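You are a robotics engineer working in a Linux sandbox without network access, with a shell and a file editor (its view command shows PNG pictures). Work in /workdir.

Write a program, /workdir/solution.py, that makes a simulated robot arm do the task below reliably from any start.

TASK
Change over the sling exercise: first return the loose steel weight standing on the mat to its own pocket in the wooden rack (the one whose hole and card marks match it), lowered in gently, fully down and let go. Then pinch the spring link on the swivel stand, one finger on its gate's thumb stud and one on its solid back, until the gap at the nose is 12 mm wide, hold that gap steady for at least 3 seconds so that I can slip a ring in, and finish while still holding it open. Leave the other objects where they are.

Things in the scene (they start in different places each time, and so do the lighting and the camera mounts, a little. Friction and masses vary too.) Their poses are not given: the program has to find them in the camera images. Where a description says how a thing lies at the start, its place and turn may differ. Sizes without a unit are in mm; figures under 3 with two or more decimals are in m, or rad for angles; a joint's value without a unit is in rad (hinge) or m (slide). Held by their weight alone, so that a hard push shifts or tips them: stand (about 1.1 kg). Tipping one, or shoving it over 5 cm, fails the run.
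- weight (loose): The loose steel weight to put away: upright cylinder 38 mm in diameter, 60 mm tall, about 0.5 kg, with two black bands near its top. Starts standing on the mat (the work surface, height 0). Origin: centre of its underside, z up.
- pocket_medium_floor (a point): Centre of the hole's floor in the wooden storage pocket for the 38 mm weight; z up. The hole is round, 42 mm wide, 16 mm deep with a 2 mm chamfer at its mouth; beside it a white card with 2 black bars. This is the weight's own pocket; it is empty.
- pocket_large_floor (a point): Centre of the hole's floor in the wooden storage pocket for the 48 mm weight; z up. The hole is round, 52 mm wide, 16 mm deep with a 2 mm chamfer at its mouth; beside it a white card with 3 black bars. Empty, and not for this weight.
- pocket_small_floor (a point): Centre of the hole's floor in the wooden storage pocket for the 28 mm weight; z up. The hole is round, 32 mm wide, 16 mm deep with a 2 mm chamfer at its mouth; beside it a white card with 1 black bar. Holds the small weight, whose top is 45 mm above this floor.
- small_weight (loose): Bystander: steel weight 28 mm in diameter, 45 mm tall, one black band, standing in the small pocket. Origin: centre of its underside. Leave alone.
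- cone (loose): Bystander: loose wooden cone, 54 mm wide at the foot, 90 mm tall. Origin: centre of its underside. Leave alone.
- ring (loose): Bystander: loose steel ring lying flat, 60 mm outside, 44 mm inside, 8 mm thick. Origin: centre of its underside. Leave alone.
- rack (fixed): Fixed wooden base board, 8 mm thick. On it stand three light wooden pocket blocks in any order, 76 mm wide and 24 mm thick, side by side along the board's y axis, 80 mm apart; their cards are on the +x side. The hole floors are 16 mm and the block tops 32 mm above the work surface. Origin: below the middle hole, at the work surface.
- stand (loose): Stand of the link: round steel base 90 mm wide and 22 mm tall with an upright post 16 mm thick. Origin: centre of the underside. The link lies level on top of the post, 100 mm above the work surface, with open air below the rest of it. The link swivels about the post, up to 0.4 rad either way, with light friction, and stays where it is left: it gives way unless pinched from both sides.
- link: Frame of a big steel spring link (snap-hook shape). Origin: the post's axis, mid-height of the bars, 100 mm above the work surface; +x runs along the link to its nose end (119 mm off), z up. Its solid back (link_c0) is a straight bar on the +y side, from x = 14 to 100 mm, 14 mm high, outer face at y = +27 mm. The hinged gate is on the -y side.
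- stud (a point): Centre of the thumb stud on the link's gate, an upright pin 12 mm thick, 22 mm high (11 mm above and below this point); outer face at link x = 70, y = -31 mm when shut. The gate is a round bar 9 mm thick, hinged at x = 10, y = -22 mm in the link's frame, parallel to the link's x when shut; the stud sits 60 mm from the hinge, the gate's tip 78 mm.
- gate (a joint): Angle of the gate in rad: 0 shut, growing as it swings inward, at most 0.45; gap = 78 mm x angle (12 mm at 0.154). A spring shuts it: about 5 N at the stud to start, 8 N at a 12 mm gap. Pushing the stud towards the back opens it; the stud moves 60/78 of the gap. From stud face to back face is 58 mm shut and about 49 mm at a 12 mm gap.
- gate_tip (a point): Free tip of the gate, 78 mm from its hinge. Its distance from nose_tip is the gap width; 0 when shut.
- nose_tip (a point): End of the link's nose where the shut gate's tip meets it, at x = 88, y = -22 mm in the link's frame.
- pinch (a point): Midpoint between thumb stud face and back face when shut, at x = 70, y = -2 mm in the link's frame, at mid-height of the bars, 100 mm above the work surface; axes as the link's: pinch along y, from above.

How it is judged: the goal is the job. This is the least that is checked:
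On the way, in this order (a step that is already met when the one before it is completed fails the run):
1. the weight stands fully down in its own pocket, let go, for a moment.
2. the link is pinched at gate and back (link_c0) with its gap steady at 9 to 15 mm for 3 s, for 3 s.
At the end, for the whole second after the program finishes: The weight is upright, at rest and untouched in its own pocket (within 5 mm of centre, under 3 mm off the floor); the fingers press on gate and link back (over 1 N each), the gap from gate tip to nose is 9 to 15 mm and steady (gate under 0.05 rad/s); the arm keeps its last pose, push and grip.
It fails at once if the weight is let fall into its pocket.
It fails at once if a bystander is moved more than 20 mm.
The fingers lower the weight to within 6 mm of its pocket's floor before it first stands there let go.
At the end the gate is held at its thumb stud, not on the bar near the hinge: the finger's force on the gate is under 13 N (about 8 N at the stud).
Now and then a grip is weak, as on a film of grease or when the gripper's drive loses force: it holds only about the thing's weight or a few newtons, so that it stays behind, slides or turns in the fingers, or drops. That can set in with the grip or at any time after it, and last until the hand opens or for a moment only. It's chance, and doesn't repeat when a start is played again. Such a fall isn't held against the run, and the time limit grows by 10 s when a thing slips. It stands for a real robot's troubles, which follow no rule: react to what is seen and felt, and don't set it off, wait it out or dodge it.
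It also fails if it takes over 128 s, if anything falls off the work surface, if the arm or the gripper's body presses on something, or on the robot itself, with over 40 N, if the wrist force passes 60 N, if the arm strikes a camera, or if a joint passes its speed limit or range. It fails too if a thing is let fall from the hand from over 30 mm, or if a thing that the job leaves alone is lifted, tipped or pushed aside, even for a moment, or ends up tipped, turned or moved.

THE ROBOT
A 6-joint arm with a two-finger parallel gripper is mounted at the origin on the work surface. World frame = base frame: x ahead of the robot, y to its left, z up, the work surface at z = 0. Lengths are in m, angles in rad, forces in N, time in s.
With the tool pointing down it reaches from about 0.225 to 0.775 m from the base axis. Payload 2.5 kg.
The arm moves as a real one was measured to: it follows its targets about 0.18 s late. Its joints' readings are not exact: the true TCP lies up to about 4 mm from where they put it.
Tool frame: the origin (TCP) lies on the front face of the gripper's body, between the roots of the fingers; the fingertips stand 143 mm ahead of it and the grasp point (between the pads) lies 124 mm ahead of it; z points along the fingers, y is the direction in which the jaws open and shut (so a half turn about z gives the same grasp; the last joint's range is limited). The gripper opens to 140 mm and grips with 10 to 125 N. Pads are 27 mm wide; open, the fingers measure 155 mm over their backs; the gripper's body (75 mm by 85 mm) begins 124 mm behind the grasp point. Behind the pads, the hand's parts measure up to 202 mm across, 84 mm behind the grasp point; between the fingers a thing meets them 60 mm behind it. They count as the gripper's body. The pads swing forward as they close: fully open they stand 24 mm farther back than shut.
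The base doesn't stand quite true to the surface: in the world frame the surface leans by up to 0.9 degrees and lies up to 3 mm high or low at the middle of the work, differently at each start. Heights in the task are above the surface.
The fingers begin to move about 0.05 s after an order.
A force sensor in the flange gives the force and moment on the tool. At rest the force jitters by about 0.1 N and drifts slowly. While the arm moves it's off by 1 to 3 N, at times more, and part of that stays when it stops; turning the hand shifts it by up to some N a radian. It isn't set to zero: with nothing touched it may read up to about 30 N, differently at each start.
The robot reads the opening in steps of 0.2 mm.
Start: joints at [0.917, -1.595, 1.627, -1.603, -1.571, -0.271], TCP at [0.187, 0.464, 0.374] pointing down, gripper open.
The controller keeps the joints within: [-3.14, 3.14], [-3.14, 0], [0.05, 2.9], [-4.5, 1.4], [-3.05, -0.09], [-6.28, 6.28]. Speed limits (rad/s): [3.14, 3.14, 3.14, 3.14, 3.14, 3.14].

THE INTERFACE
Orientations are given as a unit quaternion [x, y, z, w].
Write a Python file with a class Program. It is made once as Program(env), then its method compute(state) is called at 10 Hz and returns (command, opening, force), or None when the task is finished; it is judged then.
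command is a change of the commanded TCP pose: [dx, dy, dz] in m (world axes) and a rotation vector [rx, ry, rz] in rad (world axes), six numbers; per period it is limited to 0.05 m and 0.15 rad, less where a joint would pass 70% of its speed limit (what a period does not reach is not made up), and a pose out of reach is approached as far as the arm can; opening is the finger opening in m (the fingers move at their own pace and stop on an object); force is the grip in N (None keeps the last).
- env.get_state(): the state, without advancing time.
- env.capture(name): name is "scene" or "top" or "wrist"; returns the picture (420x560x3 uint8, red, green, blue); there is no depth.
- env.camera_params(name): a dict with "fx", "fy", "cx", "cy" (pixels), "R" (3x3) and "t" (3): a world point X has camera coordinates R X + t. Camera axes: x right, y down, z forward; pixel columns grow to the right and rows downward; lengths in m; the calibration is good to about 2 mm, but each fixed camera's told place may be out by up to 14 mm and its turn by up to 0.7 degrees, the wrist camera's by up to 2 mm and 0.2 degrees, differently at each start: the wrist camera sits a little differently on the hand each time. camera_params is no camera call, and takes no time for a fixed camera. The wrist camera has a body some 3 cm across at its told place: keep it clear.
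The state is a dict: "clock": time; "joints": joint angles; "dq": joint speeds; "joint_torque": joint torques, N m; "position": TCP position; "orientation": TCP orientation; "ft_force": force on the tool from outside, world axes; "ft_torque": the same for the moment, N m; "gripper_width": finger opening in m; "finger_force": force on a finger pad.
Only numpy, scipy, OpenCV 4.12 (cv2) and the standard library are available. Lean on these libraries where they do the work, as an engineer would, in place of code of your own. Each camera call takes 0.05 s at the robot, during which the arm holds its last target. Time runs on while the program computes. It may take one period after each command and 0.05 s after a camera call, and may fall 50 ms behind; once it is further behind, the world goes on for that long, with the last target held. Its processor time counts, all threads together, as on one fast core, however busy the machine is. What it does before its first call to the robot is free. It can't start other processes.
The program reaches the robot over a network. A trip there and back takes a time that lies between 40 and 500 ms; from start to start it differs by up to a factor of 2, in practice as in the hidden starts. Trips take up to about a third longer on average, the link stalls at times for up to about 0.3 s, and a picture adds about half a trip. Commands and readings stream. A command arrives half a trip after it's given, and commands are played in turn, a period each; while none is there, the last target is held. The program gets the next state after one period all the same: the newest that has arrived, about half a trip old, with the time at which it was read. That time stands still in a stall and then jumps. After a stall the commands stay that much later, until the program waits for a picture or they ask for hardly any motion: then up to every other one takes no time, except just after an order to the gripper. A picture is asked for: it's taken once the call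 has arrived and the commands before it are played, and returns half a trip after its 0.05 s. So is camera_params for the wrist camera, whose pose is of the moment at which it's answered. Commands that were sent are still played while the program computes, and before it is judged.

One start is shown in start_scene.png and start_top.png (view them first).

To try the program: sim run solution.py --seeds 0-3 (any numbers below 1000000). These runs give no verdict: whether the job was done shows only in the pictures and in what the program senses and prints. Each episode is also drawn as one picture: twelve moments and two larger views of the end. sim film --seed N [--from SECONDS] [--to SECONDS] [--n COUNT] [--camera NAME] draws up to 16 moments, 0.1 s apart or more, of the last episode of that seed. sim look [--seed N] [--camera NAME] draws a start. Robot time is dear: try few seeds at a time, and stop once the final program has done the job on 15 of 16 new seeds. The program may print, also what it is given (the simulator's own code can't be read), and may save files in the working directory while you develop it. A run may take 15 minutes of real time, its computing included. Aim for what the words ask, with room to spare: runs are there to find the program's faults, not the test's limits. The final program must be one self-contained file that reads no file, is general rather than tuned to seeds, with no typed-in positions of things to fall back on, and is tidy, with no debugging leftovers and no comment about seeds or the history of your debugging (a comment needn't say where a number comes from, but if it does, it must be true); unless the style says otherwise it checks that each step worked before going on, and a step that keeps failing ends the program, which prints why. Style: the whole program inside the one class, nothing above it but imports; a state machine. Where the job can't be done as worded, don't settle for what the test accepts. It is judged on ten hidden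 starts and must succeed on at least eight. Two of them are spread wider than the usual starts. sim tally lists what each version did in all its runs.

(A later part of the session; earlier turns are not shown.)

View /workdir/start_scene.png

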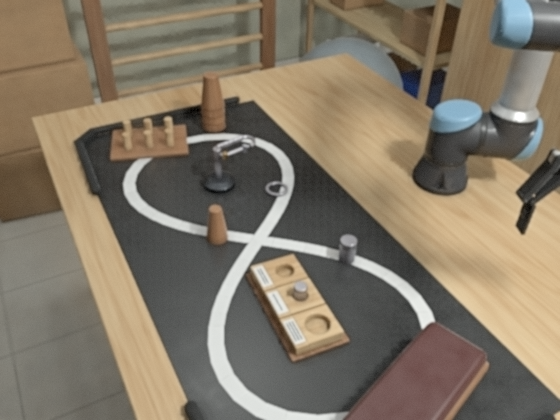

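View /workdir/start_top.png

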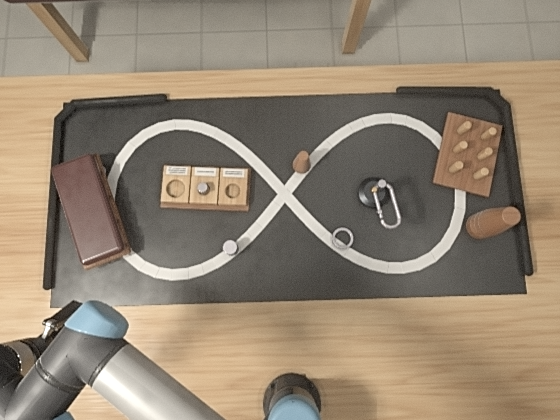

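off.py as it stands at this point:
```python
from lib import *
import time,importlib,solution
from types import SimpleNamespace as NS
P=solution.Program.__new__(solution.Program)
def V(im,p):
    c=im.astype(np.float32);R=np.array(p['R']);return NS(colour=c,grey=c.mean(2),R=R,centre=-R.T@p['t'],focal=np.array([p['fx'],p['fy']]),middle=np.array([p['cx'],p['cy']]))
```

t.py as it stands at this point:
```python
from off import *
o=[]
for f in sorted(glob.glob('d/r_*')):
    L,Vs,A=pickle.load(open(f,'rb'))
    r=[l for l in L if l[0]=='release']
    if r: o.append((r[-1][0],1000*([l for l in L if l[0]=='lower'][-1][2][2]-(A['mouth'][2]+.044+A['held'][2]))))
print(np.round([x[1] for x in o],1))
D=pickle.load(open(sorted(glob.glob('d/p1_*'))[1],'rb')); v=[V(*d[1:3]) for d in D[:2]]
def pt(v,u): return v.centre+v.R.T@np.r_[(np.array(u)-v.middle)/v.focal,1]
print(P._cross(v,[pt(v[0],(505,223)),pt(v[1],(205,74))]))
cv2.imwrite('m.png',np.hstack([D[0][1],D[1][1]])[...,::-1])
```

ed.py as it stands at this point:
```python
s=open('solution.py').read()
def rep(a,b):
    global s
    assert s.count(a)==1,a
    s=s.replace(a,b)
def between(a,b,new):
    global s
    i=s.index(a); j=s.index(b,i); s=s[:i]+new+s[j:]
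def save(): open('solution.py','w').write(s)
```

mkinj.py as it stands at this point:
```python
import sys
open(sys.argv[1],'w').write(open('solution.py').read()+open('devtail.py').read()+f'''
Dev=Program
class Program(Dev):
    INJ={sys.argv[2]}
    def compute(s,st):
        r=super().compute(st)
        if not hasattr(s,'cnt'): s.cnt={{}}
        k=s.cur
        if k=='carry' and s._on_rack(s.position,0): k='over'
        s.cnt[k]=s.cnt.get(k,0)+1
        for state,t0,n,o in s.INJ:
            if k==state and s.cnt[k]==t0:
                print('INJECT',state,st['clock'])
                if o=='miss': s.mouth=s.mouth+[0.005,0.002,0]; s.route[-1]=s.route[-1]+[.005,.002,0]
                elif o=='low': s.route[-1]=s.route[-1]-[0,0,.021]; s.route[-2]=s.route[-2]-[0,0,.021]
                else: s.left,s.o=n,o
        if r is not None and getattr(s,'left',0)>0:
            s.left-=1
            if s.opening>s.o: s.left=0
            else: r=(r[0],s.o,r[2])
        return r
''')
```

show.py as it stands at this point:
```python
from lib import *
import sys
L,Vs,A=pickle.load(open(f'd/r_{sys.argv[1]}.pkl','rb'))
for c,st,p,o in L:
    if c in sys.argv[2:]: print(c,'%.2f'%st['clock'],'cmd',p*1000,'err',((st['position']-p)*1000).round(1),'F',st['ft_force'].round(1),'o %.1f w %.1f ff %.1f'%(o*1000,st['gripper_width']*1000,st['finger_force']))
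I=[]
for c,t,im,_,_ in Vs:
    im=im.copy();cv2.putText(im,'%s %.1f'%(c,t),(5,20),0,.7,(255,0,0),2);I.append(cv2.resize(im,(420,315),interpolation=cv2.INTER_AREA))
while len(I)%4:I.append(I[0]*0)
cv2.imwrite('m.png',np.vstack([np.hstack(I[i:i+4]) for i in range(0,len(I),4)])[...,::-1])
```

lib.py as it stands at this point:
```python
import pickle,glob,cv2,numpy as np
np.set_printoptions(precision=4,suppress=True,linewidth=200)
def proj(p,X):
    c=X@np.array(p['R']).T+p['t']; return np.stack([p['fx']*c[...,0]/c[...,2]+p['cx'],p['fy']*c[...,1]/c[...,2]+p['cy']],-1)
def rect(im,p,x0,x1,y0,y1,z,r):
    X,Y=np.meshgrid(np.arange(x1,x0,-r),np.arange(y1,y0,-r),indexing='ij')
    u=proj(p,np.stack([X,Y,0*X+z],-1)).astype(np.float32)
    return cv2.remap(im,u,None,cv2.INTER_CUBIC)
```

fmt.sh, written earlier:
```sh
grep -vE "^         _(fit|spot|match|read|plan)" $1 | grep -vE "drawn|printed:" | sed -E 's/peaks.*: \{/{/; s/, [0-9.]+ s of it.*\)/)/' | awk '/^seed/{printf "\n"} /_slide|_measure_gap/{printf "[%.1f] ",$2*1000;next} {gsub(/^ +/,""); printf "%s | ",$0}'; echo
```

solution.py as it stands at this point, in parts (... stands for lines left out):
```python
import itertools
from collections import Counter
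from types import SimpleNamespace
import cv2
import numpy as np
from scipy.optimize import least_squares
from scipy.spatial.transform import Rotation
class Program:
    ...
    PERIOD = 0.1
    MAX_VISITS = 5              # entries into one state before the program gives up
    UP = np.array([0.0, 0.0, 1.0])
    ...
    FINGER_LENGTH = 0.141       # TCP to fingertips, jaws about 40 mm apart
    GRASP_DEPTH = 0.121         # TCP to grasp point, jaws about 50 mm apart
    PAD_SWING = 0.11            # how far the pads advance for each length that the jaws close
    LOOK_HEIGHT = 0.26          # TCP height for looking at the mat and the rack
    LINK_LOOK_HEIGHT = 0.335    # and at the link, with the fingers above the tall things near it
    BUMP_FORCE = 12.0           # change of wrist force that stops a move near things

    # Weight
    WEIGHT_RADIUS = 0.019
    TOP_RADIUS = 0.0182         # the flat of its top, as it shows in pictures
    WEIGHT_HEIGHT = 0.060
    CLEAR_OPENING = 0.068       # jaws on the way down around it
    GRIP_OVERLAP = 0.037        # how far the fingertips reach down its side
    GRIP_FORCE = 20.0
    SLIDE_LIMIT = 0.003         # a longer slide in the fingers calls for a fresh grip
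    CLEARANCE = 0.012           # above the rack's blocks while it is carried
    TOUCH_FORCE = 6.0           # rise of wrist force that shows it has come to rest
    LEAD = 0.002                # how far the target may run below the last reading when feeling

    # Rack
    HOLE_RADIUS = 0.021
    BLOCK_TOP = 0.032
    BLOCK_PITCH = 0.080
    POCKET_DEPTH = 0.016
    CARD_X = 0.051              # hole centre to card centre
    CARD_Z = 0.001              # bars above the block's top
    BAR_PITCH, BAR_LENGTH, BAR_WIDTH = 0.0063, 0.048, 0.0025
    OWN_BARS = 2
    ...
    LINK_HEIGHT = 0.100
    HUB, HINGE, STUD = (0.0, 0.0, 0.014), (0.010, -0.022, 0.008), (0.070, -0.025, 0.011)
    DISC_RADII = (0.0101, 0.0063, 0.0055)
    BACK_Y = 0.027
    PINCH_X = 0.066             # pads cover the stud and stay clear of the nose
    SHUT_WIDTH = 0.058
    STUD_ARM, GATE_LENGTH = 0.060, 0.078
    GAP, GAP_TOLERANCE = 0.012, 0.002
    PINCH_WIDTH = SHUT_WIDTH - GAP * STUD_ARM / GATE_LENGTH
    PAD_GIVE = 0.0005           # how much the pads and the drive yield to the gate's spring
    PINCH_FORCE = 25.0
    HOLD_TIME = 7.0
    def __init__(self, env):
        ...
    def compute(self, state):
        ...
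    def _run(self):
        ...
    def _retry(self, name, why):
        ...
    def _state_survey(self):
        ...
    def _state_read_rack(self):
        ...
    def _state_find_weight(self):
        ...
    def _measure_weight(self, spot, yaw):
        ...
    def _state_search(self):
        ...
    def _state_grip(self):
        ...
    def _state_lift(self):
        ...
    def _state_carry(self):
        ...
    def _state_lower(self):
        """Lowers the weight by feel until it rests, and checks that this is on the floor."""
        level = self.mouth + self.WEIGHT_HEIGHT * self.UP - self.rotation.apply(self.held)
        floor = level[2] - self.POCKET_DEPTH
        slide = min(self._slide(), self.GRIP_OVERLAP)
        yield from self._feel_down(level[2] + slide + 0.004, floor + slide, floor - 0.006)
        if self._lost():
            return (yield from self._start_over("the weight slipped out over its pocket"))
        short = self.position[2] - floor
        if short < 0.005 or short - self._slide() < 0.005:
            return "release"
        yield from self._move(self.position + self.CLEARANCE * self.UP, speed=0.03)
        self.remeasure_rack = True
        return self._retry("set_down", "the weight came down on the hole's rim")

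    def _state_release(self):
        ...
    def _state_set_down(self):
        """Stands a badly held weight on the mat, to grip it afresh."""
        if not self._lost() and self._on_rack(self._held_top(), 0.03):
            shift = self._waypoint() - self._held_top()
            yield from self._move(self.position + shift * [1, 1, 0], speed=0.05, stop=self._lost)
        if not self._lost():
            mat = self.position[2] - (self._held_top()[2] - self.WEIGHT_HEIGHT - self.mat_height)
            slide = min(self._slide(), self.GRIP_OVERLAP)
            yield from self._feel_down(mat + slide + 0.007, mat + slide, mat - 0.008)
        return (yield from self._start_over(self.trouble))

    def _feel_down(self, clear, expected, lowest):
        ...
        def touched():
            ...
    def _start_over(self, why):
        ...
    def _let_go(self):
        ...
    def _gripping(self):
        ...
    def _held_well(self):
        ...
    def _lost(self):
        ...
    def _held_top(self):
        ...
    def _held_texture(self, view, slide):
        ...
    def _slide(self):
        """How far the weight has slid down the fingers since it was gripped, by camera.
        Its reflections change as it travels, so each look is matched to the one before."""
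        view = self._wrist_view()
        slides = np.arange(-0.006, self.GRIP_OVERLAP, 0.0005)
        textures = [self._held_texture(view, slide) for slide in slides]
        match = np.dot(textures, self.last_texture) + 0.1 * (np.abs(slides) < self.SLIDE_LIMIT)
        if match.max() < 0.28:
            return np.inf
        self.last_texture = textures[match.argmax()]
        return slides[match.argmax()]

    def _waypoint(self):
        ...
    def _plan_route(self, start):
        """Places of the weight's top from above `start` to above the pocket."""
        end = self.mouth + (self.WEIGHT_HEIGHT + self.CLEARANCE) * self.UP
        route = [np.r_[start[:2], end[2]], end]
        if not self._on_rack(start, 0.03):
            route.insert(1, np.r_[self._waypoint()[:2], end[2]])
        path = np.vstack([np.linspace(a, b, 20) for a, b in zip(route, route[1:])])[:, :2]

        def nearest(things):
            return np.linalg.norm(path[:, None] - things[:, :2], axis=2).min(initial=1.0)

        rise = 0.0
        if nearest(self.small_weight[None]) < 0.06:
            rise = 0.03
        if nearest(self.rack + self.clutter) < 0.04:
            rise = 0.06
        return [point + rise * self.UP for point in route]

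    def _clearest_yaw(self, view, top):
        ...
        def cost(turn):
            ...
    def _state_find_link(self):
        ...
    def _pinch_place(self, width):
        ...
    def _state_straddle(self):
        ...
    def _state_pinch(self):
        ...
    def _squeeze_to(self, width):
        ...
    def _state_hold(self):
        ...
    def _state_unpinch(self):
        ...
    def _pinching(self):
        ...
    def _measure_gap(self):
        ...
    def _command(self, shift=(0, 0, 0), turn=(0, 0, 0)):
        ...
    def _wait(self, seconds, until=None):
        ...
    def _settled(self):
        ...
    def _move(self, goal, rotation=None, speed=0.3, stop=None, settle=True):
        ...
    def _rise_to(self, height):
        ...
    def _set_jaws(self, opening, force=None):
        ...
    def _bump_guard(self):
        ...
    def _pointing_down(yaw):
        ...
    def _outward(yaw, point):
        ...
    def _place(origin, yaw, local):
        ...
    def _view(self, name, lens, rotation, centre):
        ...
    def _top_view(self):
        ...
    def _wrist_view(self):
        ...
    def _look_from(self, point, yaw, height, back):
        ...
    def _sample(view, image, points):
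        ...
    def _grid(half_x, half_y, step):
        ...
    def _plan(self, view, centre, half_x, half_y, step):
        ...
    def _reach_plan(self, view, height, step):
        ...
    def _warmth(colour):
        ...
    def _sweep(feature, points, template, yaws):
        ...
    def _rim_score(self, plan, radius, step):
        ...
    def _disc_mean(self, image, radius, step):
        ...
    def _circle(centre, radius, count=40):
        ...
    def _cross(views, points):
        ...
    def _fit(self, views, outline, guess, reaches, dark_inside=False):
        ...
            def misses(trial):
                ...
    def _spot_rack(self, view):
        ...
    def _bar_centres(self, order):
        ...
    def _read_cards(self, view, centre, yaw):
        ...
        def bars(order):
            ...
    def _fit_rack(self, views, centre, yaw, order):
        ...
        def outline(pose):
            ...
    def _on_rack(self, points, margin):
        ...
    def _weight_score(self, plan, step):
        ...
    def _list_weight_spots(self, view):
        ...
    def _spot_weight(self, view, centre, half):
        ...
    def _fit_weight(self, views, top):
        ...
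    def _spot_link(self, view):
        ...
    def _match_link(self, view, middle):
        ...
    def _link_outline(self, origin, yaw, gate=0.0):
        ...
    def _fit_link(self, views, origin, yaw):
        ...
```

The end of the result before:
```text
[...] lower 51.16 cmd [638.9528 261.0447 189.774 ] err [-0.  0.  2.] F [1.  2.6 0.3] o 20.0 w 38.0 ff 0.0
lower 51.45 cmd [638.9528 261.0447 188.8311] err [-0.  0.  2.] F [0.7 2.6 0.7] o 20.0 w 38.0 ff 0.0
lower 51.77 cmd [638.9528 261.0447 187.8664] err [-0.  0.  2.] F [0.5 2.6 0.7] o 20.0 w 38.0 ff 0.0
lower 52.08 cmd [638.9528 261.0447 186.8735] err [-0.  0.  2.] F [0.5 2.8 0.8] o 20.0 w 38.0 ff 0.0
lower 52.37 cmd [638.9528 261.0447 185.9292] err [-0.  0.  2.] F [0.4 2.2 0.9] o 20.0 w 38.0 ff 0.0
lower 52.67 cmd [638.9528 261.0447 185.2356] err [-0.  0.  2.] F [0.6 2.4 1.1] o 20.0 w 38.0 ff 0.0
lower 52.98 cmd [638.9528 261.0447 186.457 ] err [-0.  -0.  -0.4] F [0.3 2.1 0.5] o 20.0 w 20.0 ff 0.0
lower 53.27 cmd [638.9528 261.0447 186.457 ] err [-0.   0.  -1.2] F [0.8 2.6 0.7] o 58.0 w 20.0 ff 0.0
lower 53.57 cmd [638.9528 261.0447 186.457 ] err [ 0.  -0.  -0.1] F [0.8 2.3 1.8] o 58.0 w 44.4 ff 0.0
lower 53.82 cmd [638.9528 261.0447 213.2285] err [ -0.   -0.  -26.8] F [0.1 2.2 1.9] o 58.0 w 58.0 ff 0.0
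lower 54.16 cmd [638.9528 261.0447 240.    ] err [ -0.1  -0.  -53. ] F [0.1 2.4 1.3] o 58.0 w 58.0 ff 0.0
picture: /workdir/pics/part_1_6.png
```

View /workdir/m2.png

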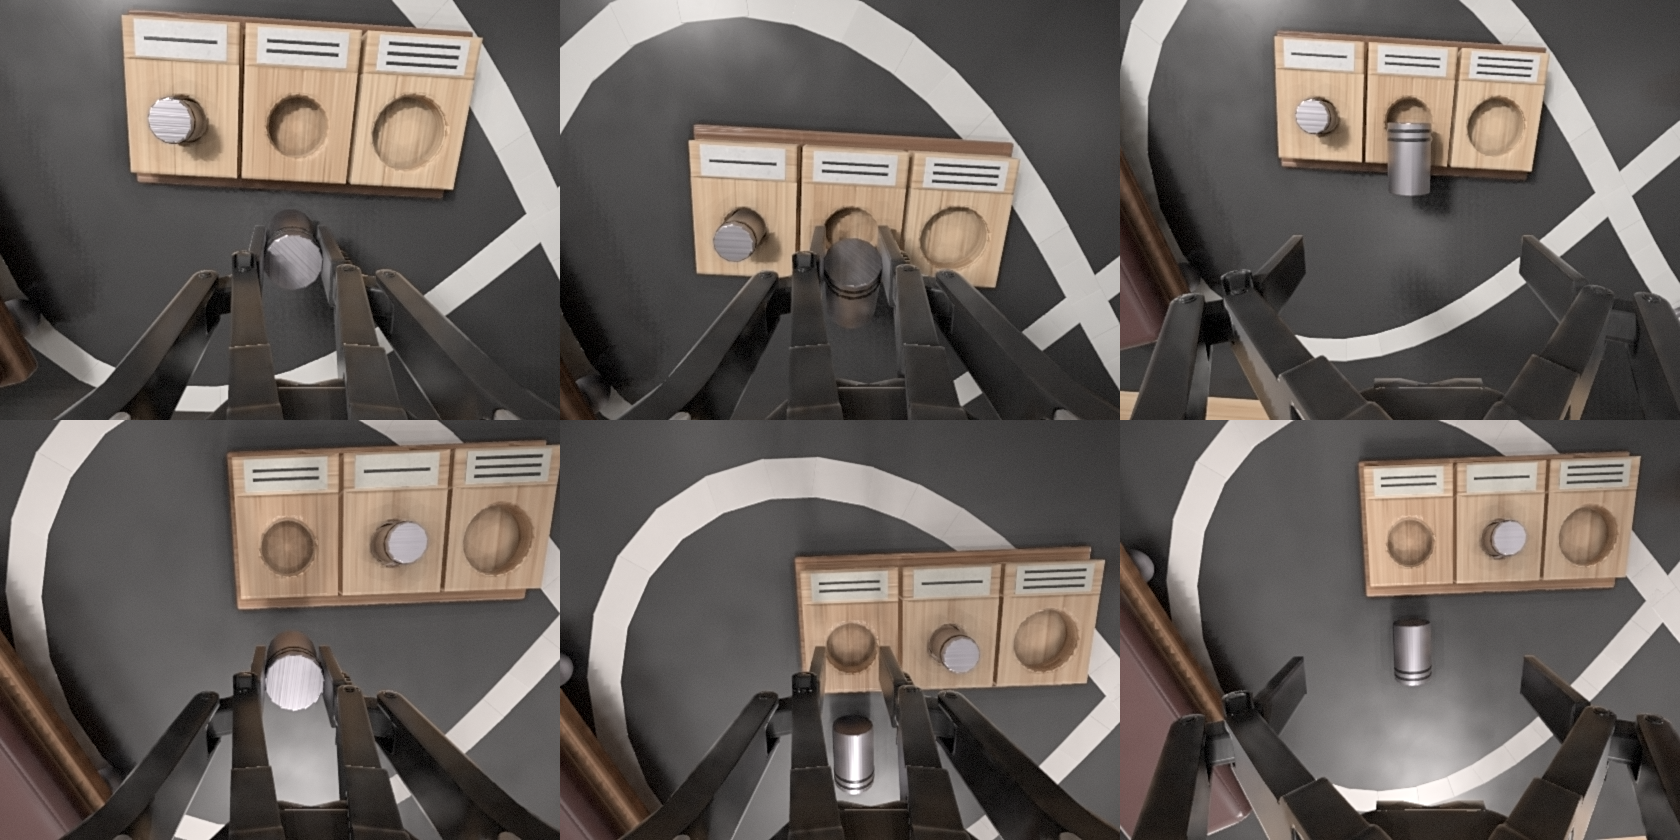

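```bash
cd /workdir; cat > t.py <<'E'
from off import *
from scipy.spatial.transform import Rotation as Rot
for f in sorted(glob.glob('d/r_*')):
    L,Vs,A=pickle.load(open(f,'rb')); P.__dict__.update(A); out=[]
    for x in Vs:
        if x[0] not in('grip','lift','carry','lower','set_down'): continue
        v=V(*x[2:4]); st=[l[1] for l in L if l[1]['clock']==x[1]][0]; P.state=st; P.rotation=Rot.from_quat(st['orientation'])
        if x[0]=='grip': ref=P._held_texture(v,0); out.append('G'); continue
        sl=np.arange(-.006,.037,.0005); T=[P._held_texture(v,s) for s in sl]; m=np.dot(T,ref); z=m[abs(sl)<.003].max()
        out.append('%.1f:%.2f(z%.2f o%.2f)'%(sl[m.argmax()]*1000,m.max(),z,m[abs(sl-sl[m.argmax()])>.003].max())); ref=T[m.argmax()]
    print(f[4:14],*out)
E
python3 t.py
```

```text
4722578887 G 0.0:0.86(z0.86 o0.11) 0.0:0.71(z0.71 o0.17) 0.0:0.84(z0.84 o0.24)
4848264513 G 0.0:0.89(z0.89 o0.28) 0.0:0.85(z0.85 o0.18) 0.0:0.91(z0.91 o0.13)
4848309122 G 0.0:0.88(z0.88 o0.12) 0.0:0.74(z0.74 o0.12) 0.0:0.71(z0.71 o0.18)
4848406043 G 0.0:0.74(z0.74 o0.20) 0.0:0.37(z0.37 o0.23) 0.0:0.65(z0.65 o0.27)
4848562084 G 0.0:0.89(z0.89 o0.17) 0.0:0.82(z0.82 o0.17) 0.0:0.87(z0.87 o0.30)
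4884223071 G 0.0:0.83(z0.83 o0.17) 0.0:0.56(z0.56 o0.15) 0.0:0.79(z0.79 o0.24)
4890907124 G 0.0:0.95(z0.95 o0.32) 0.5:0.78(z0.78 o0.25) 0.5:0.91(z0.91 o0.24)
4893628601 G 0.0:0.93(z0.93 o0.16) 0.0:0.66(z0.66 o0.12) 0.0:0.75(z0.75 o0.16)
4899523908 G 0.0:0.95(z0.95 o0.32) 0.0:0.74(z0.74 o0.38) 0.0:0.80(z0.80 o0.32)
5040751363 G 0.0:0.81(z0.81 o0.13) -0.5:0.62(z0.62 o0.16) -0.5:0.84(z0.84 o0.26)
5040765101 G 0.0:0.92(z0.92 o0.24) 0.0:0.84(z0.84 o0.27) 0.0:0.94(z0.94 o0.28)
5040788224 G 0.0:0.96(z0.96 o0.20) 0.0:0.92(z0.92 o0.22) 0.0:0.94(z0.94 o0.20)
5040858695 G 0.0:0.72(z0.72 o0.24) 0.0:0.63(z0.63 o0.22) 0.0:0.81(z0.81 o0.28)
5082240231 G 0.0:0.80(z0.80 o0.30) 0.0:0.83(z0.83 o0.37) 0.0:0.82(z0.82 o0.38) G 0.0:0.93(z0.93 o0.29) 0.0:0.95(z0.95 o0.29)
5086217882 G 0.0:0.82(z0.82 o0.17) 0.5:0.73(z0.73 o0.11) 0.0:0.78(z0.78 o0.13)
5088313146 G 0.0:0.85(z0.85 o0.26) 0.0:0.69(z0.69 o0.21) 0.0:0.77(z0.77 o0.16)
5089718247 G 0.0:0.70(z0.70 o0.16) 0.0:0.54(z0.54 o0.16) 0.0:0.80(z0.80 o0.38)
5133054621 G 0.0:0.83(z0.83 o0.11) 0.0:0.67(z0.67 o0.24) 0.0:0.81(z0.81 o0.27)
5138491399 G 0.0:0.95(z0.95 o0.18) 0.0:0.86(z0.86 o0.23) 0.0:0.89(z0.89 o0.21)
5150540866
5158372547 G 0.0:0.97(z0.97 o0.18) 0.0:0.86(z0.86 o0.13) 0.0:0.94(z0.94 o0.09)
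5466701016 G 20.5:0.01(z-0.07 o0.01) G 0.0:0.81(z0.81 o0.15) -0.5:0.64(z0.64 o0.18) -0.5:0.80(z0.80 o0.29)
5533238982 G 22.5:0.64(z0.06 o0.15) 22.5:0.92(z0.09 o0.15) G 22.5:0.65(z0.05 o0.13) 22.5:0.92(z0.09 o0.14) G 0.0:0.90(z0.90 o0.22) G 0.0:0.77(z0.77 o0.12) 0.0:0.73(z0.73 o0.21) 0.0:0.81(z0.81 o0.29)
5639306416 G 22.5:0.72(z-0.03 o0.33) 22.5:0.95(z0.02 o0.40) G 0.0:0.83(z0.83 o0.25) 0.0:0.67(z0.67 o0.18) 0.0:0.71(z0.71 o0.15)
5701822788 G 0.0:0.76(z0.76 o0.21) 0.0:0.45(z0.45 o0.27) 0.0:0.68(z0.68 o0.25) 0.0:0.90(z0.90 o0.21) 0.0:0.77(z0.77 o0.22) G 0.0:0.81(z0.81 o0.19) 0.0:0.86(z0.86 o0.14) 0.0:0.70(z0.70 o0.21)
5848078431 G 0.0:0.87(z0.87 o0.14) 0.0:0.72(z0.72 o0.11) 1.0:0.17(z0.17 o0.14)
5884458880 G 22.5:0.81(z0.07 o0.28) 22.5:0.98(z0.09 o0.27) G 0.0:0.94(z0.94 o0.34) 0.5:0.77(z0.77 o0.30) 30.0:0.05(z0.01 o0.05)
```

```bash
cd /workdir; python3 - <<'E'
from ed import *
rep("GRIP_FORCE = 20.0","GRIP_FORCE = 30.0")
rep("CLEARANCE = 0.012           # above the rack's blocks while it is carried","CLEARANCE = 0.025           # above the rack's blocks while carried, with room for a slide")
rep("rise = 0.03","rise = 0.02"); rep("rise = 0.06","rise = 0.05")
rep(""" + 0.1 * (np.abs(slides) < self.SLIDE_LIMIT)
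        if match.max() < 0.28:""","""
        if match.max() < 0.27:""")
rep('''gripped, by camera.
        Its reflections change as it travels, so each look is matched to the one before."""''','''gripped, by camera;
        infinite if it has turned or gone. Its reflections change as it travels, so each look
        is matched to the one before."""''')
rep("""        slide = min(self._slide(), self.GRIP_OVERLAP)
        yield from self._feel_down(level[2]""","""        slide = self._slide()
        if np.isinf(slide):
            return self._retry("set_down", "the weight turned or slipped out over the rack")
        yield from self._feel_down(level[2]""")
rep("if short < 0.005 or short - self._slide() < 0.005:","if short < 0.005 or abs(short - self._slide()) < 0.005:")
save()
E
sed -i 's/printf "\[%.1f\] ",$2\*1000/printf "[%s] ",($2=="inf"||$2=="nan")?$2:sprintf("%.1f",$2*1000)/' fmt.sh
python3 mkinj.py iB.py "[('carry',10,5,.040)]"; python3 mkinj.py iC.py "[('lower',14,3,.0380)]"
sim run iB.py --seeds 21 > oB.txt; sim run iC.py --seeds 22 > oC.txt; for x in B C; do bash fmt.sh o$x.txt; done; cat solution.py devtail.py > dev.py; sim run dev.py --seeds 23-26 > o.txt; bash fmt.sh o.txt; grep -A3 find_link o.txt | grep -E "_fit|_match"
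```

```text

seed 21: ran (112.92 s) | {'wrist_N': 17.9, 'joint_speed': 0.24} | TAG 6004768244 | 0.2 survey | 0.3 read_rack | 6.0 find_weight | 11.1 grip | 16.5 lift | [23.0] 19.1 s: the weight slipped as it was lifted; going to step 'set_down'. | 19.1 set_down | [23.0] 26.1 s: the weight slipped as it was lifted; going to step 'find_weight'. | 26.1 find_weight | 29.6 grip | 35.0 lift | [-0.5] 37.6 carry | INJECT carry 39.0667 | 40.8 s: the weight slipped or was held back on the way; going to step 'set_down'. | 40.8 set_down | 41.9 s: the weight slipped or was held back on the way; going to step 'find_weight'. | 41.9 find_weight | 45.7 grip | 51.1 lift | [22.5] 53.8 s: the weight slipped as it was lifted; going to step 'set_down'. | 53.8 set_down | [22.5] 60.3 s: the weight slipped as it was lifted; going to step 'find_weight'. | 60.3 find_weight | 63.7 grip | 69.1 lift | [-0.5] 71.7 carry | [-0.5] 76.3 lower | [-0.5] 84.6 release | 89.3 find_link | 95.3 straddle | 99.6 pinch | [11.3] 102.8 hold | [11.3] Done: the weight is in its pocket and the gate is held 11.3 mm open. | 1 run | 

seed 22: ran (93.51 s) | {'wrist_N': 23.19, 'joint_speed': 0.23} | TAG 6102637920 | 0.2 survey | 0.2 read_rack | 6.1 find_weight | 11.2 grip | 16.8 lift | [-0.5] 19.4 carry | [-0.5] 24.6 lower | [-0.5] INJECT lower 26.4583 | [14.0] 29.9 s: the weight came down on the hole's rim; going to step 'set_down'. | 29.9 set_down | [13.5] 37.6 s: the weight came down on the hole's rim; going to step 'read_rack'. | 37.6 read_rack | 41.0 find_weight | 45.8 grip | 51.3 lift | [-0.5] 53.8 carry | [-0.5] 57.8 lower | [-0.5] 65.8 release | 70.4 find_link | 76.1 straddle | 80.2 pinch | [12.0] 83.4 hold | [12.4] Done: the weight is in its pocket and the gate is held 12.4 mm open. | 1 run | 

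seed 23: ran (68.19 s) | {'wrist_N': 21.65, 'joint_speed': 0.3} | TAG 6168608106 | 0.2 survey | 0.4 read_rack | 6.6 find_weight | 12.5 grip | 18.6 lift | [-0.5] 21.6 carry | [-0.5] 27.8 lower | [-0.5] 36.9 release | 42.6 find_link | 49.3 straddle | 54.0 pinch | [12.0] 57.5 hold | [12.0] Done: the weight is in its pocket and the gate is held 12.0 mm open. | 
seed 24: ran (67.96 s) | {'wrist_N': 19.84, 'joint_speed': 0.22} | TAG 6168613190 | 0.3 survey | 0.4 read_rack | 6.3 find_weight | 12.2 grip | 18.2 lift | [-1.0] 21.4 carry | [-1.5] 27.4 lower | [-1.5] 37.4 release | 42.5 find_link | 49.1 straddle | 54.0 pinch | [11.7] 57.5 hold | [11.8] Done: the weight is in its pocket and the gate is held 11.8 mm open. | 
seed 25: ran (69.6 s) | {'wrist_N': 22.02, 'joint_speed': 0.23} | TAG 6168617697 | 0.3 survey | 0.3 read_rack | 6.7 find_weight | 12.6 grip | 19.2 lift | [-0.5] 22.1 carry | [-0.5] 28.1 lower | [-0.5] 38.0 release | 43.8 find_link | 50.6 straddle | 55.4 pinch | [11.7] 58.9 hold | [11.8] Done: the weight is in its pocket and the gate is held 11.8 mm open. | 
seed 26: ran (66.6 s) | {'wrist_N': 18.06, 'joint_speed': 0.2} | TAG 6168615598 | 0.2 survey | 0.3 read_rack | 6.4 find_weight | 12.1 grip | 18.2 lift | [-0.5] 21.1 carry | [-0.5] 27.4 lower | [-0.5] 36.6 release | 41.7 find_link | 48.0 straddle | 52.6 pinch | [11.8] 56.0 hold | [11.7] Done: the weight is in its pocket and the gate is held 11.7 mm open. | 4 run | 
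         _match_link (2.999260187149048, ([ 0.509, -0.193,  0.1  ]), (-2.853613327010729))
         _match_link (2.790053367614746, ([ 0.5067, -0.1957,  0.1   ]), (-2.8797932657906435))
         _fit (([ 0.5088, -0.1945,  0.1092, -2.8619]), (0.9642857142857143))
         _match_link (2.8870325088500977, ([ 0.537, -0.212,  0.1  ]), (3.0630528372500483))
         _match_link (3.0101804733276367, ([ 0.5372, -0.2118,  0.1   ]), (3.0630528372500483))
         _fit (([ 0.5368, -0.212 ,  0.1005,  3.0767]), (0.9761904761904762))
         _match_link (2.9077422618865967, ([ 0.5425, -0.307 ,  0.1   ]), (2.8797932657906435))
         _match_link (2.902395248413086, ([ 0.5397, -0.3069,  0.1   ]), (2.853613327010729))
         _fit (([ 0.5413, -0.3071,  0.1054,  2.872 ]), (0.9285714285714286))
         _match_link (3.18731689453125, ([ 0.542, -0.267,  0.1  ]), (2.853613327010729))
         _match_link (3.0026016235351562, ([ 0.5407, -0.2663,  0.1   ]), (2.853613327010729))
         _fit (([ 0.5417, -0.2664,  0.1029,  2.8607]), (0.9702380952380952))
```

```bash
cd /workdir; python3 show.py 6102637920 lower | sed -n '12,45p' | cut -c1-130; python3 -c "
from lib import *
L,Vs,A=pickle.load(open('d/r_6102637920.pkl','rb')); print(A['mouth'],A['held'])
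k=[i for i,v in enumerate(Vs) if v[0]=='lower'][0]
cv2.imwrite('m2.png',np.hstack([cv2.resize(v[2][130:330,200:400],None,fx=2,fy=2) for v in Vs[k:k+3]])[...,::-1])"
```

View /workdir/m2.png

```text
lower 26.22 cmd [614.4673  95.269  199.5237] err [-0.2  0.  10.9] F [ -2.5  -4.1 -14.7] o 20.0 w 36.7 ff 29.7
lower 26.38 cmd [614.4673  95.269  199.5237] err [-0.2  0.   6.8] F [ -3.   -4.2 -14.7] o 20.0 w 36.7 ff 29.7
lower 26.46 cmd [614.4673  95.269  199.5237] err [-0.2  0.   4.9] F [ -2.6  -4.5 -15.2] o 20.0 w 36.7 ff 29.7
lower 26.57 cmd [614.4673  95.269  199.5237] err [-0.2  0.   2.4] F [ -2.8  -4.  -14.4] o 20.0 w 36.7 ff 29.7
lower 26.67 cmd [614.4673  95.269  199.5237] err [-0.2  0.   1. ] F [ -2.7  -3.3 -14.9] o 20.0 w 36.7 ff 29.7
lower 26.78 cmd [614.4673  95.269  199.5237] err [-0.2  0.  -0.1] F [ -2.9  -3.6 -14.8] o 20.0 w 36.7 ff 29.7
lower 26.87 cmd [614.4673  95.269  198.9237] err [-0.2  0.   0.2] F [ -2.9  -3.4 -14.4] o 20.0 w 36.7 ff 29.7
lower 26.98 cmd [614.4673  95.269  198.3237] err [-0.1  0.   1. ] F [-2.7 -4.1 -9.7] o 20.0 w 38.0 ff 0.1
lower 27.07 cmd [614.4673  95.269  197.7237] err [-0.   0.   1.8] F [ -3.2  -3.3 -10.2] o 20.0 w 38.0 ff 0.2
lower 27.17 cmd [614.4673  95.269  197.4802] err [-0.  0.  2.] F [ -2.4  -3.1 -10. ] o 20.0 w 38.0 ff 0.2
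lower 27.26 cmd [614.4673  95.269  198.5902] err [0.  0.  1.1] F [-3.2 -3.7 -8.1] o 20.0 w 36.1 ff 30.0
lower 27.38 cmd [614.4673  95.269  199.7003] err [ 0.  0. -0.] F [-4.4 -3.2 -4.7] o 20.0 w 36.1 ff 30.2
lower 27.47 cmd [614.4673  95.269  199.7003] err [ 0.1  0.1 -0.1] F [-6.5 -3.6 -0.1] o 20.0 w 36.1 ff 30.6
lower 27.56 cmd [614.4673  95.269  200.3947] err [ 0.1  0.1 -0.9] F [-8.8 -3.4  5.8] o 20.0 w 36.1 ff 31.1
lower 28.22 cmd [614.4673  95.269  201.7836] err [ 0.   0.  -2.1] F [ -2.2  -3.4 -10.3] o 20.0 w 36.1 ff 29.9
lower 28.28 cmd [614.4673  95.269  203.867 ] err [ 0.   0.1 -4.1] F [ -2.7  -3.4 -10.4] o 20.0 w 36.1 ff 29.9
lower 28.44 cmd [614.4673  95.269  206.6447] err [ 0.   0.1 -6.9] F [ -2.   -3.6 -10.4] o 20.0 w 36.1 ff 29.9
lower 28.55 cmd [614.4673  95.269  209.4225] err [ 0.   0.  -9.7] F [ -1.8  -3.1 -10.8] o 20.0 w 36.1 ff 29.9
lower 28.59 cmd [614.4673  95.269  212.2003] err [  0.    0.1 -12.4] F [ -1.3  -3.3 -12. ] o 20.0 w 36.1 ff 29.8
lower 28.74 cmd [614.4673  95.269  214.9781] err [ -0.2   0.  -14.8] F [ -1.9  -3.6 -16.6] o 20.0 w 36.1 ff 29.7
lower 28.83 cmd [614.4673  95.269  217.7558] err [ -0.2   0.1 -16.4] F [ -2.2  -3.3 -16.2] o 20.0 w 36.1 ff 29.7
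lower 28.96 cmd [614.4673  95.269  220.5336] err [ -0.2   0.1 -16.9] F [ -1.6  -3.1 -16.1] o 20.0 w 36.1 ff 29.7
lower 29.06 cmd [614.4673  95.269  222.617 ] err [ -0.2   0.1 -16.5] F [ -2.4  -3.2 -15.2] o 20.0 w 36.1 ff 29.7
lower 29.14 cmd [614.4673  95.269  224.0058] err [ -0.2   0.1 -15.7] F [ -2.8  -3.2 -16.1] o 20.0 w 36.1 ff 29.7
lower 29.18 cmd [614.4673  95.269  224.7003] err [ -0.2   0.1 -15.3] F [ -2.5  -3.7 -16.4] o 20.0 w 36.1 ff 29.7
lower 29.36 cmd [614.4673  95.269  224.7003] err [ -0.2   0.1 -10.5] F [ -2.7  -4.  -15.8] o 20.0 w 36.1 ff 29.7
lower 29.44 cmd [614.4673  95.269  224.7003] err [-0.2  0.  -8.2] F [ -2.8  -4.4 -16.1] o 20.0 w 36.1 ff 29.8
lower 29.55 cmd [614.4673  95.269  224.7003] err [-0.2  0.  -5.4] F [ -2.8  -3.8 -16.1] o 20.0 w 36.1 ff 29.8
lower 29.66 cmd [614.4673  95.269  224.7003] err [-0.2  0.  -3.1] F [ -2.9  -3.8 -15.8] o 20.0 w 36.1 ff 29.8
lower 29.70 cmd [614.4673  95.269  224.7003] err [-0.2  0.  -2.4] F [ -2.5  -3.7 -15.9] o 20.0 w 36.1 ff 29.8
lower 29.86 cmd [614.4673  95.269  224.7003] err [-0.2  0.  -1. ] F [ -3.   -4.  -15.7] o 20.0 w 36.1 ff 29.8
lower 57.77 cmd [614.4708  95.1991 220.4387] err [-0.4 -0.   0.1] F [ -2.5  -3.7 -15.2] o 20.0 w 36.7 ff 29.7
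lower 58.43 cmd [614.4708  95.1991 219.095 ] err [-0.2  0.   1.5] F [ -2.3  -3.8 -15.4] o 20.0 w 36.7 ff 29.7
lower 58.53 cmd [614.4708  95.1991 217.0794] err [-0.2  0.   3.5] F [ -2.4  -3.7 -15.3] o 20.0 w 36.7 ff 29.7
[0.6144 0.095  0.0319] [-0.0001  0.0002  0.1042]
```

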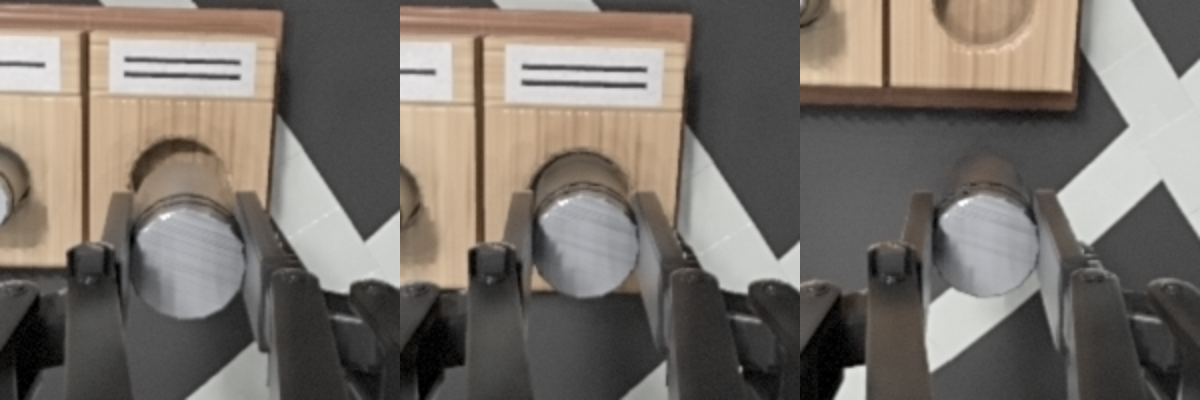

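```bash
cd /workdir; python3 - <<'E'
from ed import *
rep("""        if short < 0.005 or abs(short - self._slide()) < 0.005:
            return "release"
""","""        if short < 0.005:
            return "release"
        slide = self._slide()
        if slide > self.SLIDE_LIMIT and abs(short - slide) < self.POCKET_DEPTH / 2:
            return "release"  # it slid ahead of the fingers and rests inside the hole
""")
save()
E
sed -n '425,720p' solution.py | grep -nE "^\s*#|\"\"\"" | head -50; sim run solution.py --seeds 1000-1015 > final.txt; bash fmt.sh final.txt
```

```text
11:        """Lets the gate shut gently and backs off for a new try."""
21:        """The gap at the nose from the stud's place in a wrist picture; nan if it isn't seen.
22:        Hub and hinge alone give a rough heading, so it is averaged with the one found before."""
28:    # ------------------------------------------------------------------ motion
36:        """Holds still; returns True as soon as `until` holds."""
44:        """At rest at the target, allowing for the arm's sag under load."""
50:        """Straight, smooth move. Returns False if `stop` cut it short; the hand then goes
51:        back to where it was when the reading that stopped it was taken."""
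88:        """Of `yaw` and its half turn, the one that keeps the wrist camera away from the base."""
96:    # ------------------------------------------------------------------ pictures
110:        """A picture from the hand, which must be at rest."""
116:        """A wrist picture with the TCP `back` behind the spot above `point`."""
135:        """The picture resampled on a level plane: columns along x, rows along y."""
141:        """A plan of the ground that the arm reaches ahead of it."""
146:        """About 0 for steel, mat and paper, over 0.15 for wood and brass."""
151:        """Best (score, place, yaw) of a square template turned through `yaws`."""
165:        """For each pixel, how well edges follow a circle around it; 1 is a full rim."""
182:        """Outline points of a level circle and their outward normals."""
189:        """Where the lines of sight from the views through the points come closest."""
195:        """Fits outline(parameters) -> (points, level normals) to the edges in the views.
196:        Returns the parameters and the share of the outline that lies on an edge."""
224:    # ------------------------------------------------------------------ finding the rack
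227:        """Rough (score, centre, yaw): three blocks of wood with pale cards along one side."""
241:        """(score, centre, yaw, bars on each card along y) from a close picture."""
258:        """((x, y, z of the middle hole's mouth, yaw), quality) from the card bars."""
276:    # ------------------------------------------------------------------ finding the weight
279:        """How much each pixel looks like the middle of the weight's top: a plain, bright,
280:        colourless disc with no second rim around it, as the ring has."""
290:        """The likeliest places of the weight's top on the mat, best first."""

seed 1000: ran (69.55 s) | {'wrist_N': 17.36, 'joint_speed': 0.23} | Done: the weight is in its pocket and the gate is held 11.9 mm open. | 
seed 1001: ran (61.34 s) | {'wrist_N': 10.38, 'joint_speed': 0.25} | Done: the weight is in its pocket and the gate is held 12.2 mm open. | 
seed 1002: ran (59.73 s) | {'wrist_N': 16.85, 'joint_speed': 0.23} | Done: the weight is in its pocket and the gate is held 12.0 mm open. | 
seed 1003: ran (65.39 s) | {'wrist_N': 11.68, 'joint_speed': 0.25} | Done: the weight is in its pocket and the gate is held 11.7 mm open. | 
seed 1004: ran (63.43 s) | {'wrist_N': 10.86, 'joint_speed': 0.24} | Done: the weight is in its pocket and the gate is held 12.2 mm open. | 
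seed 1005: ran (80.68 s) | {'wrist_N': 24.27, 'joint_speed': 0.22} | 19.5 s: the weight slipped as it was lifted; going to step 'set_down'. | 26.6 s: the weight slipped as it was lifted; going to step 'find_weight'. | Done: the weight is in its pocket and the gate is held 11.7 mm open. | 
seed 1006: ran (64.79 s) | {'wrist_N': 16.84, 'joint_speed': 0.26} | Done: the weight is in its pocket and the gate is held 12.2 mm open. | 
seed 1007: ran (67.04 s) | {'wrist_N': 14.7, 'joint_speed': 0.22} | Done: the weight is in its pocket and the gate is held 11.5 mm open. | 
seed 1008: ran (68.83 s) | {'wrist_N': 15.52, 'joint_speed': 0.22} | Done: the weight is in its pocket and the gate is held 12.3 mm open. | 
seed 1009: ran (66.33 s) | {'wrist_N': 16.44, 'joint_speed': 0.2} | Done: the weight is in its pocket and the gate is held 11.9 mm open. | 
seed 1010: ran (67.73 s) | {'wrist_N': 14.75, 'joint_speed': 0.21} | Done: the weight is in its pocket and the gate is held 12.3 mm open. | 
seed 1011: ran (78.78 s) | {'wrist_N': 13.61, 'joint_speed': 0.25} | 19.7 s: the grip on the weight did not take; going to step 'find_weight'. | Done: the weight is in its pocket and the gate is held 11.9 mm open. | 
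seed 1012: ran (70.0 s) | {'wrist_N': 12.83, 'joint_speed': 0.2} | Done: the weight is in its pocket and the gate is held 11.1 mm open. | 
seed 1013: ran (69.29 s) | {'wrist_N': 18.98, 'joint_speed': 0.23} | Done: the weight is in its pocket and the gate is held 11.2 mm open. | 
seed 1014: ran (62.23 s) | {'wrist_N': 15.03, 'joint_speed': 0.22} | Done: the weight is in its pocket and the gate is held 12.1 mm open. | 
seed 1015: ran (86.78 s) | {'wrist_N': 27.53, 'joint_speed': 0.26} | 20.1 s: the weight slipped as it was lifted; going to step 'set_down'. | 29.7 s: the weight slipped as it was lifted; going to step 'find_weight'. | Done: the weight is in its pocket and the gate is held 12.0 mm open. | 16 run |
```

```bash
cd /workdir; python3 -c "
import cv2,re,numpy as np
F=re.findall(r'picture: (\S+)',open('final.txt').read()); o=[]
for f in F:
    im=cv2.imread(f); w=im[800:1060,220:400]; t=cv2.resize(im[790:990,720:1070],(455,260)); o.append(np.hstack([w,t]))
print(len(o))
o+=[o[0]*0]*2
cv2.imwrite('m.png',np.vstack([np.hstack(o[i:i+3]) for i in range(0,18,3)]))"; sim tally; grep -niE "seed|debug|pickle|open\(" solution.py; head -9 solution.py
```

View /workdir/m.png

```text
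16
versions 1-4: 10 runs
version 5, dev.py: 8 runs, on seeds 1-8; peak wrist force 24 N, highest fall 0 mm, largest shift of a thing to be left alone 0 mm
version 6, dev.py: 12 runs, on seeds 9-20; peak wrist force 61 N, highest fall 0 mm, largest shift of a thing to be left alone 0 mm
version 7, iA.py: 1 runs, on seeds 19; peak wrist force 16 N, highest fall 0 mm, largest shift of a thing to be left alone 0 mm
version 8, iB.py: 1 runs, on seeds 13; peak wrist force 35 N, highest fall 8 mm, largest shift of a thing to be left alone 0 mm
version 9, iC.py: 1 runs, on seeds 15; peak wrist force 27 N, highest fall 0 mm, largest shift of a thing to be left alone 0 mm
version 10, iD.py: 1 runs, on seeds 2; peak wrist force 19 N, highest fall 0 mm, largest shift of a thing to be left alone 0 mm
version 11, iB.py: 1 runs, on seeds 3; peak wrist force 10 N, highest fall 1 mm, largest shift of a thing to be left alone 0 mm
version 12, iC.py: 1 runs, on seeds 6; peak wrist force 15 N, highest fall 4 mm, largest shift of a thing to be left alone 0 mm
version 13, iB.py: 1 runs, on seeds 21; peak wrist force 18 N, highest fall 35 mm, largest shift of a thing to be left alone 0 mm
version 14, iC.py: 1 runs, on seeds 22; peak wrist force 23 N, highest fall 0 mm, largest shift of a thing to be left alone 0 mm
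version 15, dev.py: 4 runs, on seeds 23-26; peak wrist force 22 N, highest fall 0 mm, largest shift of a thing to be left alone 0 mm
version 16, solution.py as it stands: 16 runs, on seeds 1000-1015; peak wrist force 28 N, highest fall 0 mm, largest shift of a thing to be left alone 0 mm
import itertools
from collections import Counter
from types import SimpleNamespace

import cv2
import numpy as np
from scipy.optimize import least_squares
from scipy.spatial.transform import Rotation
```

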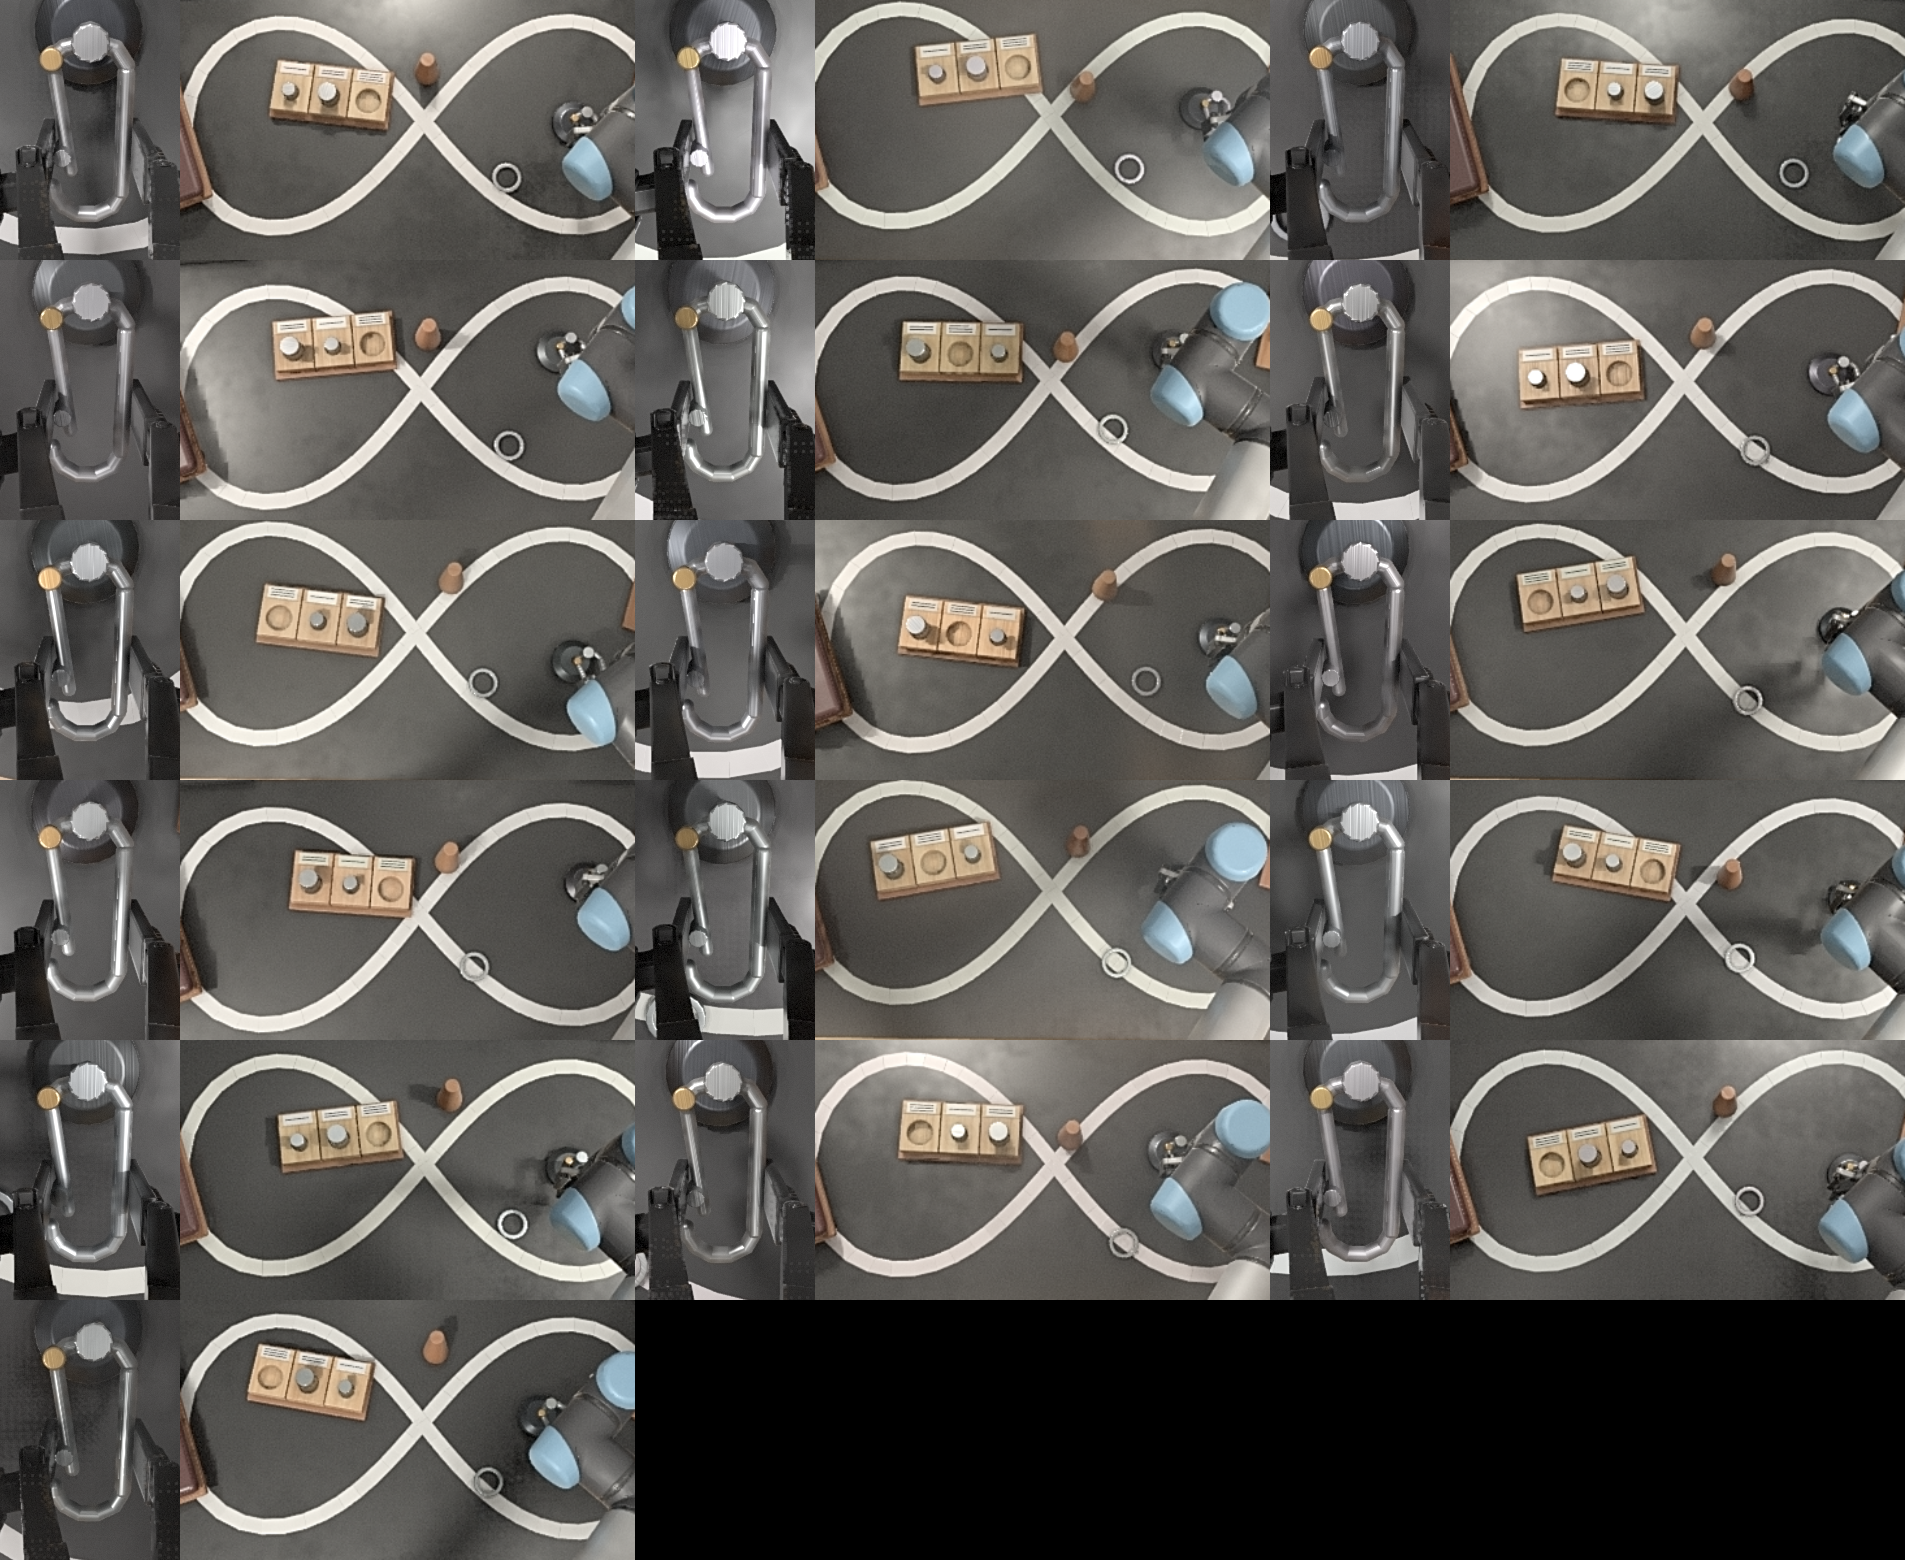

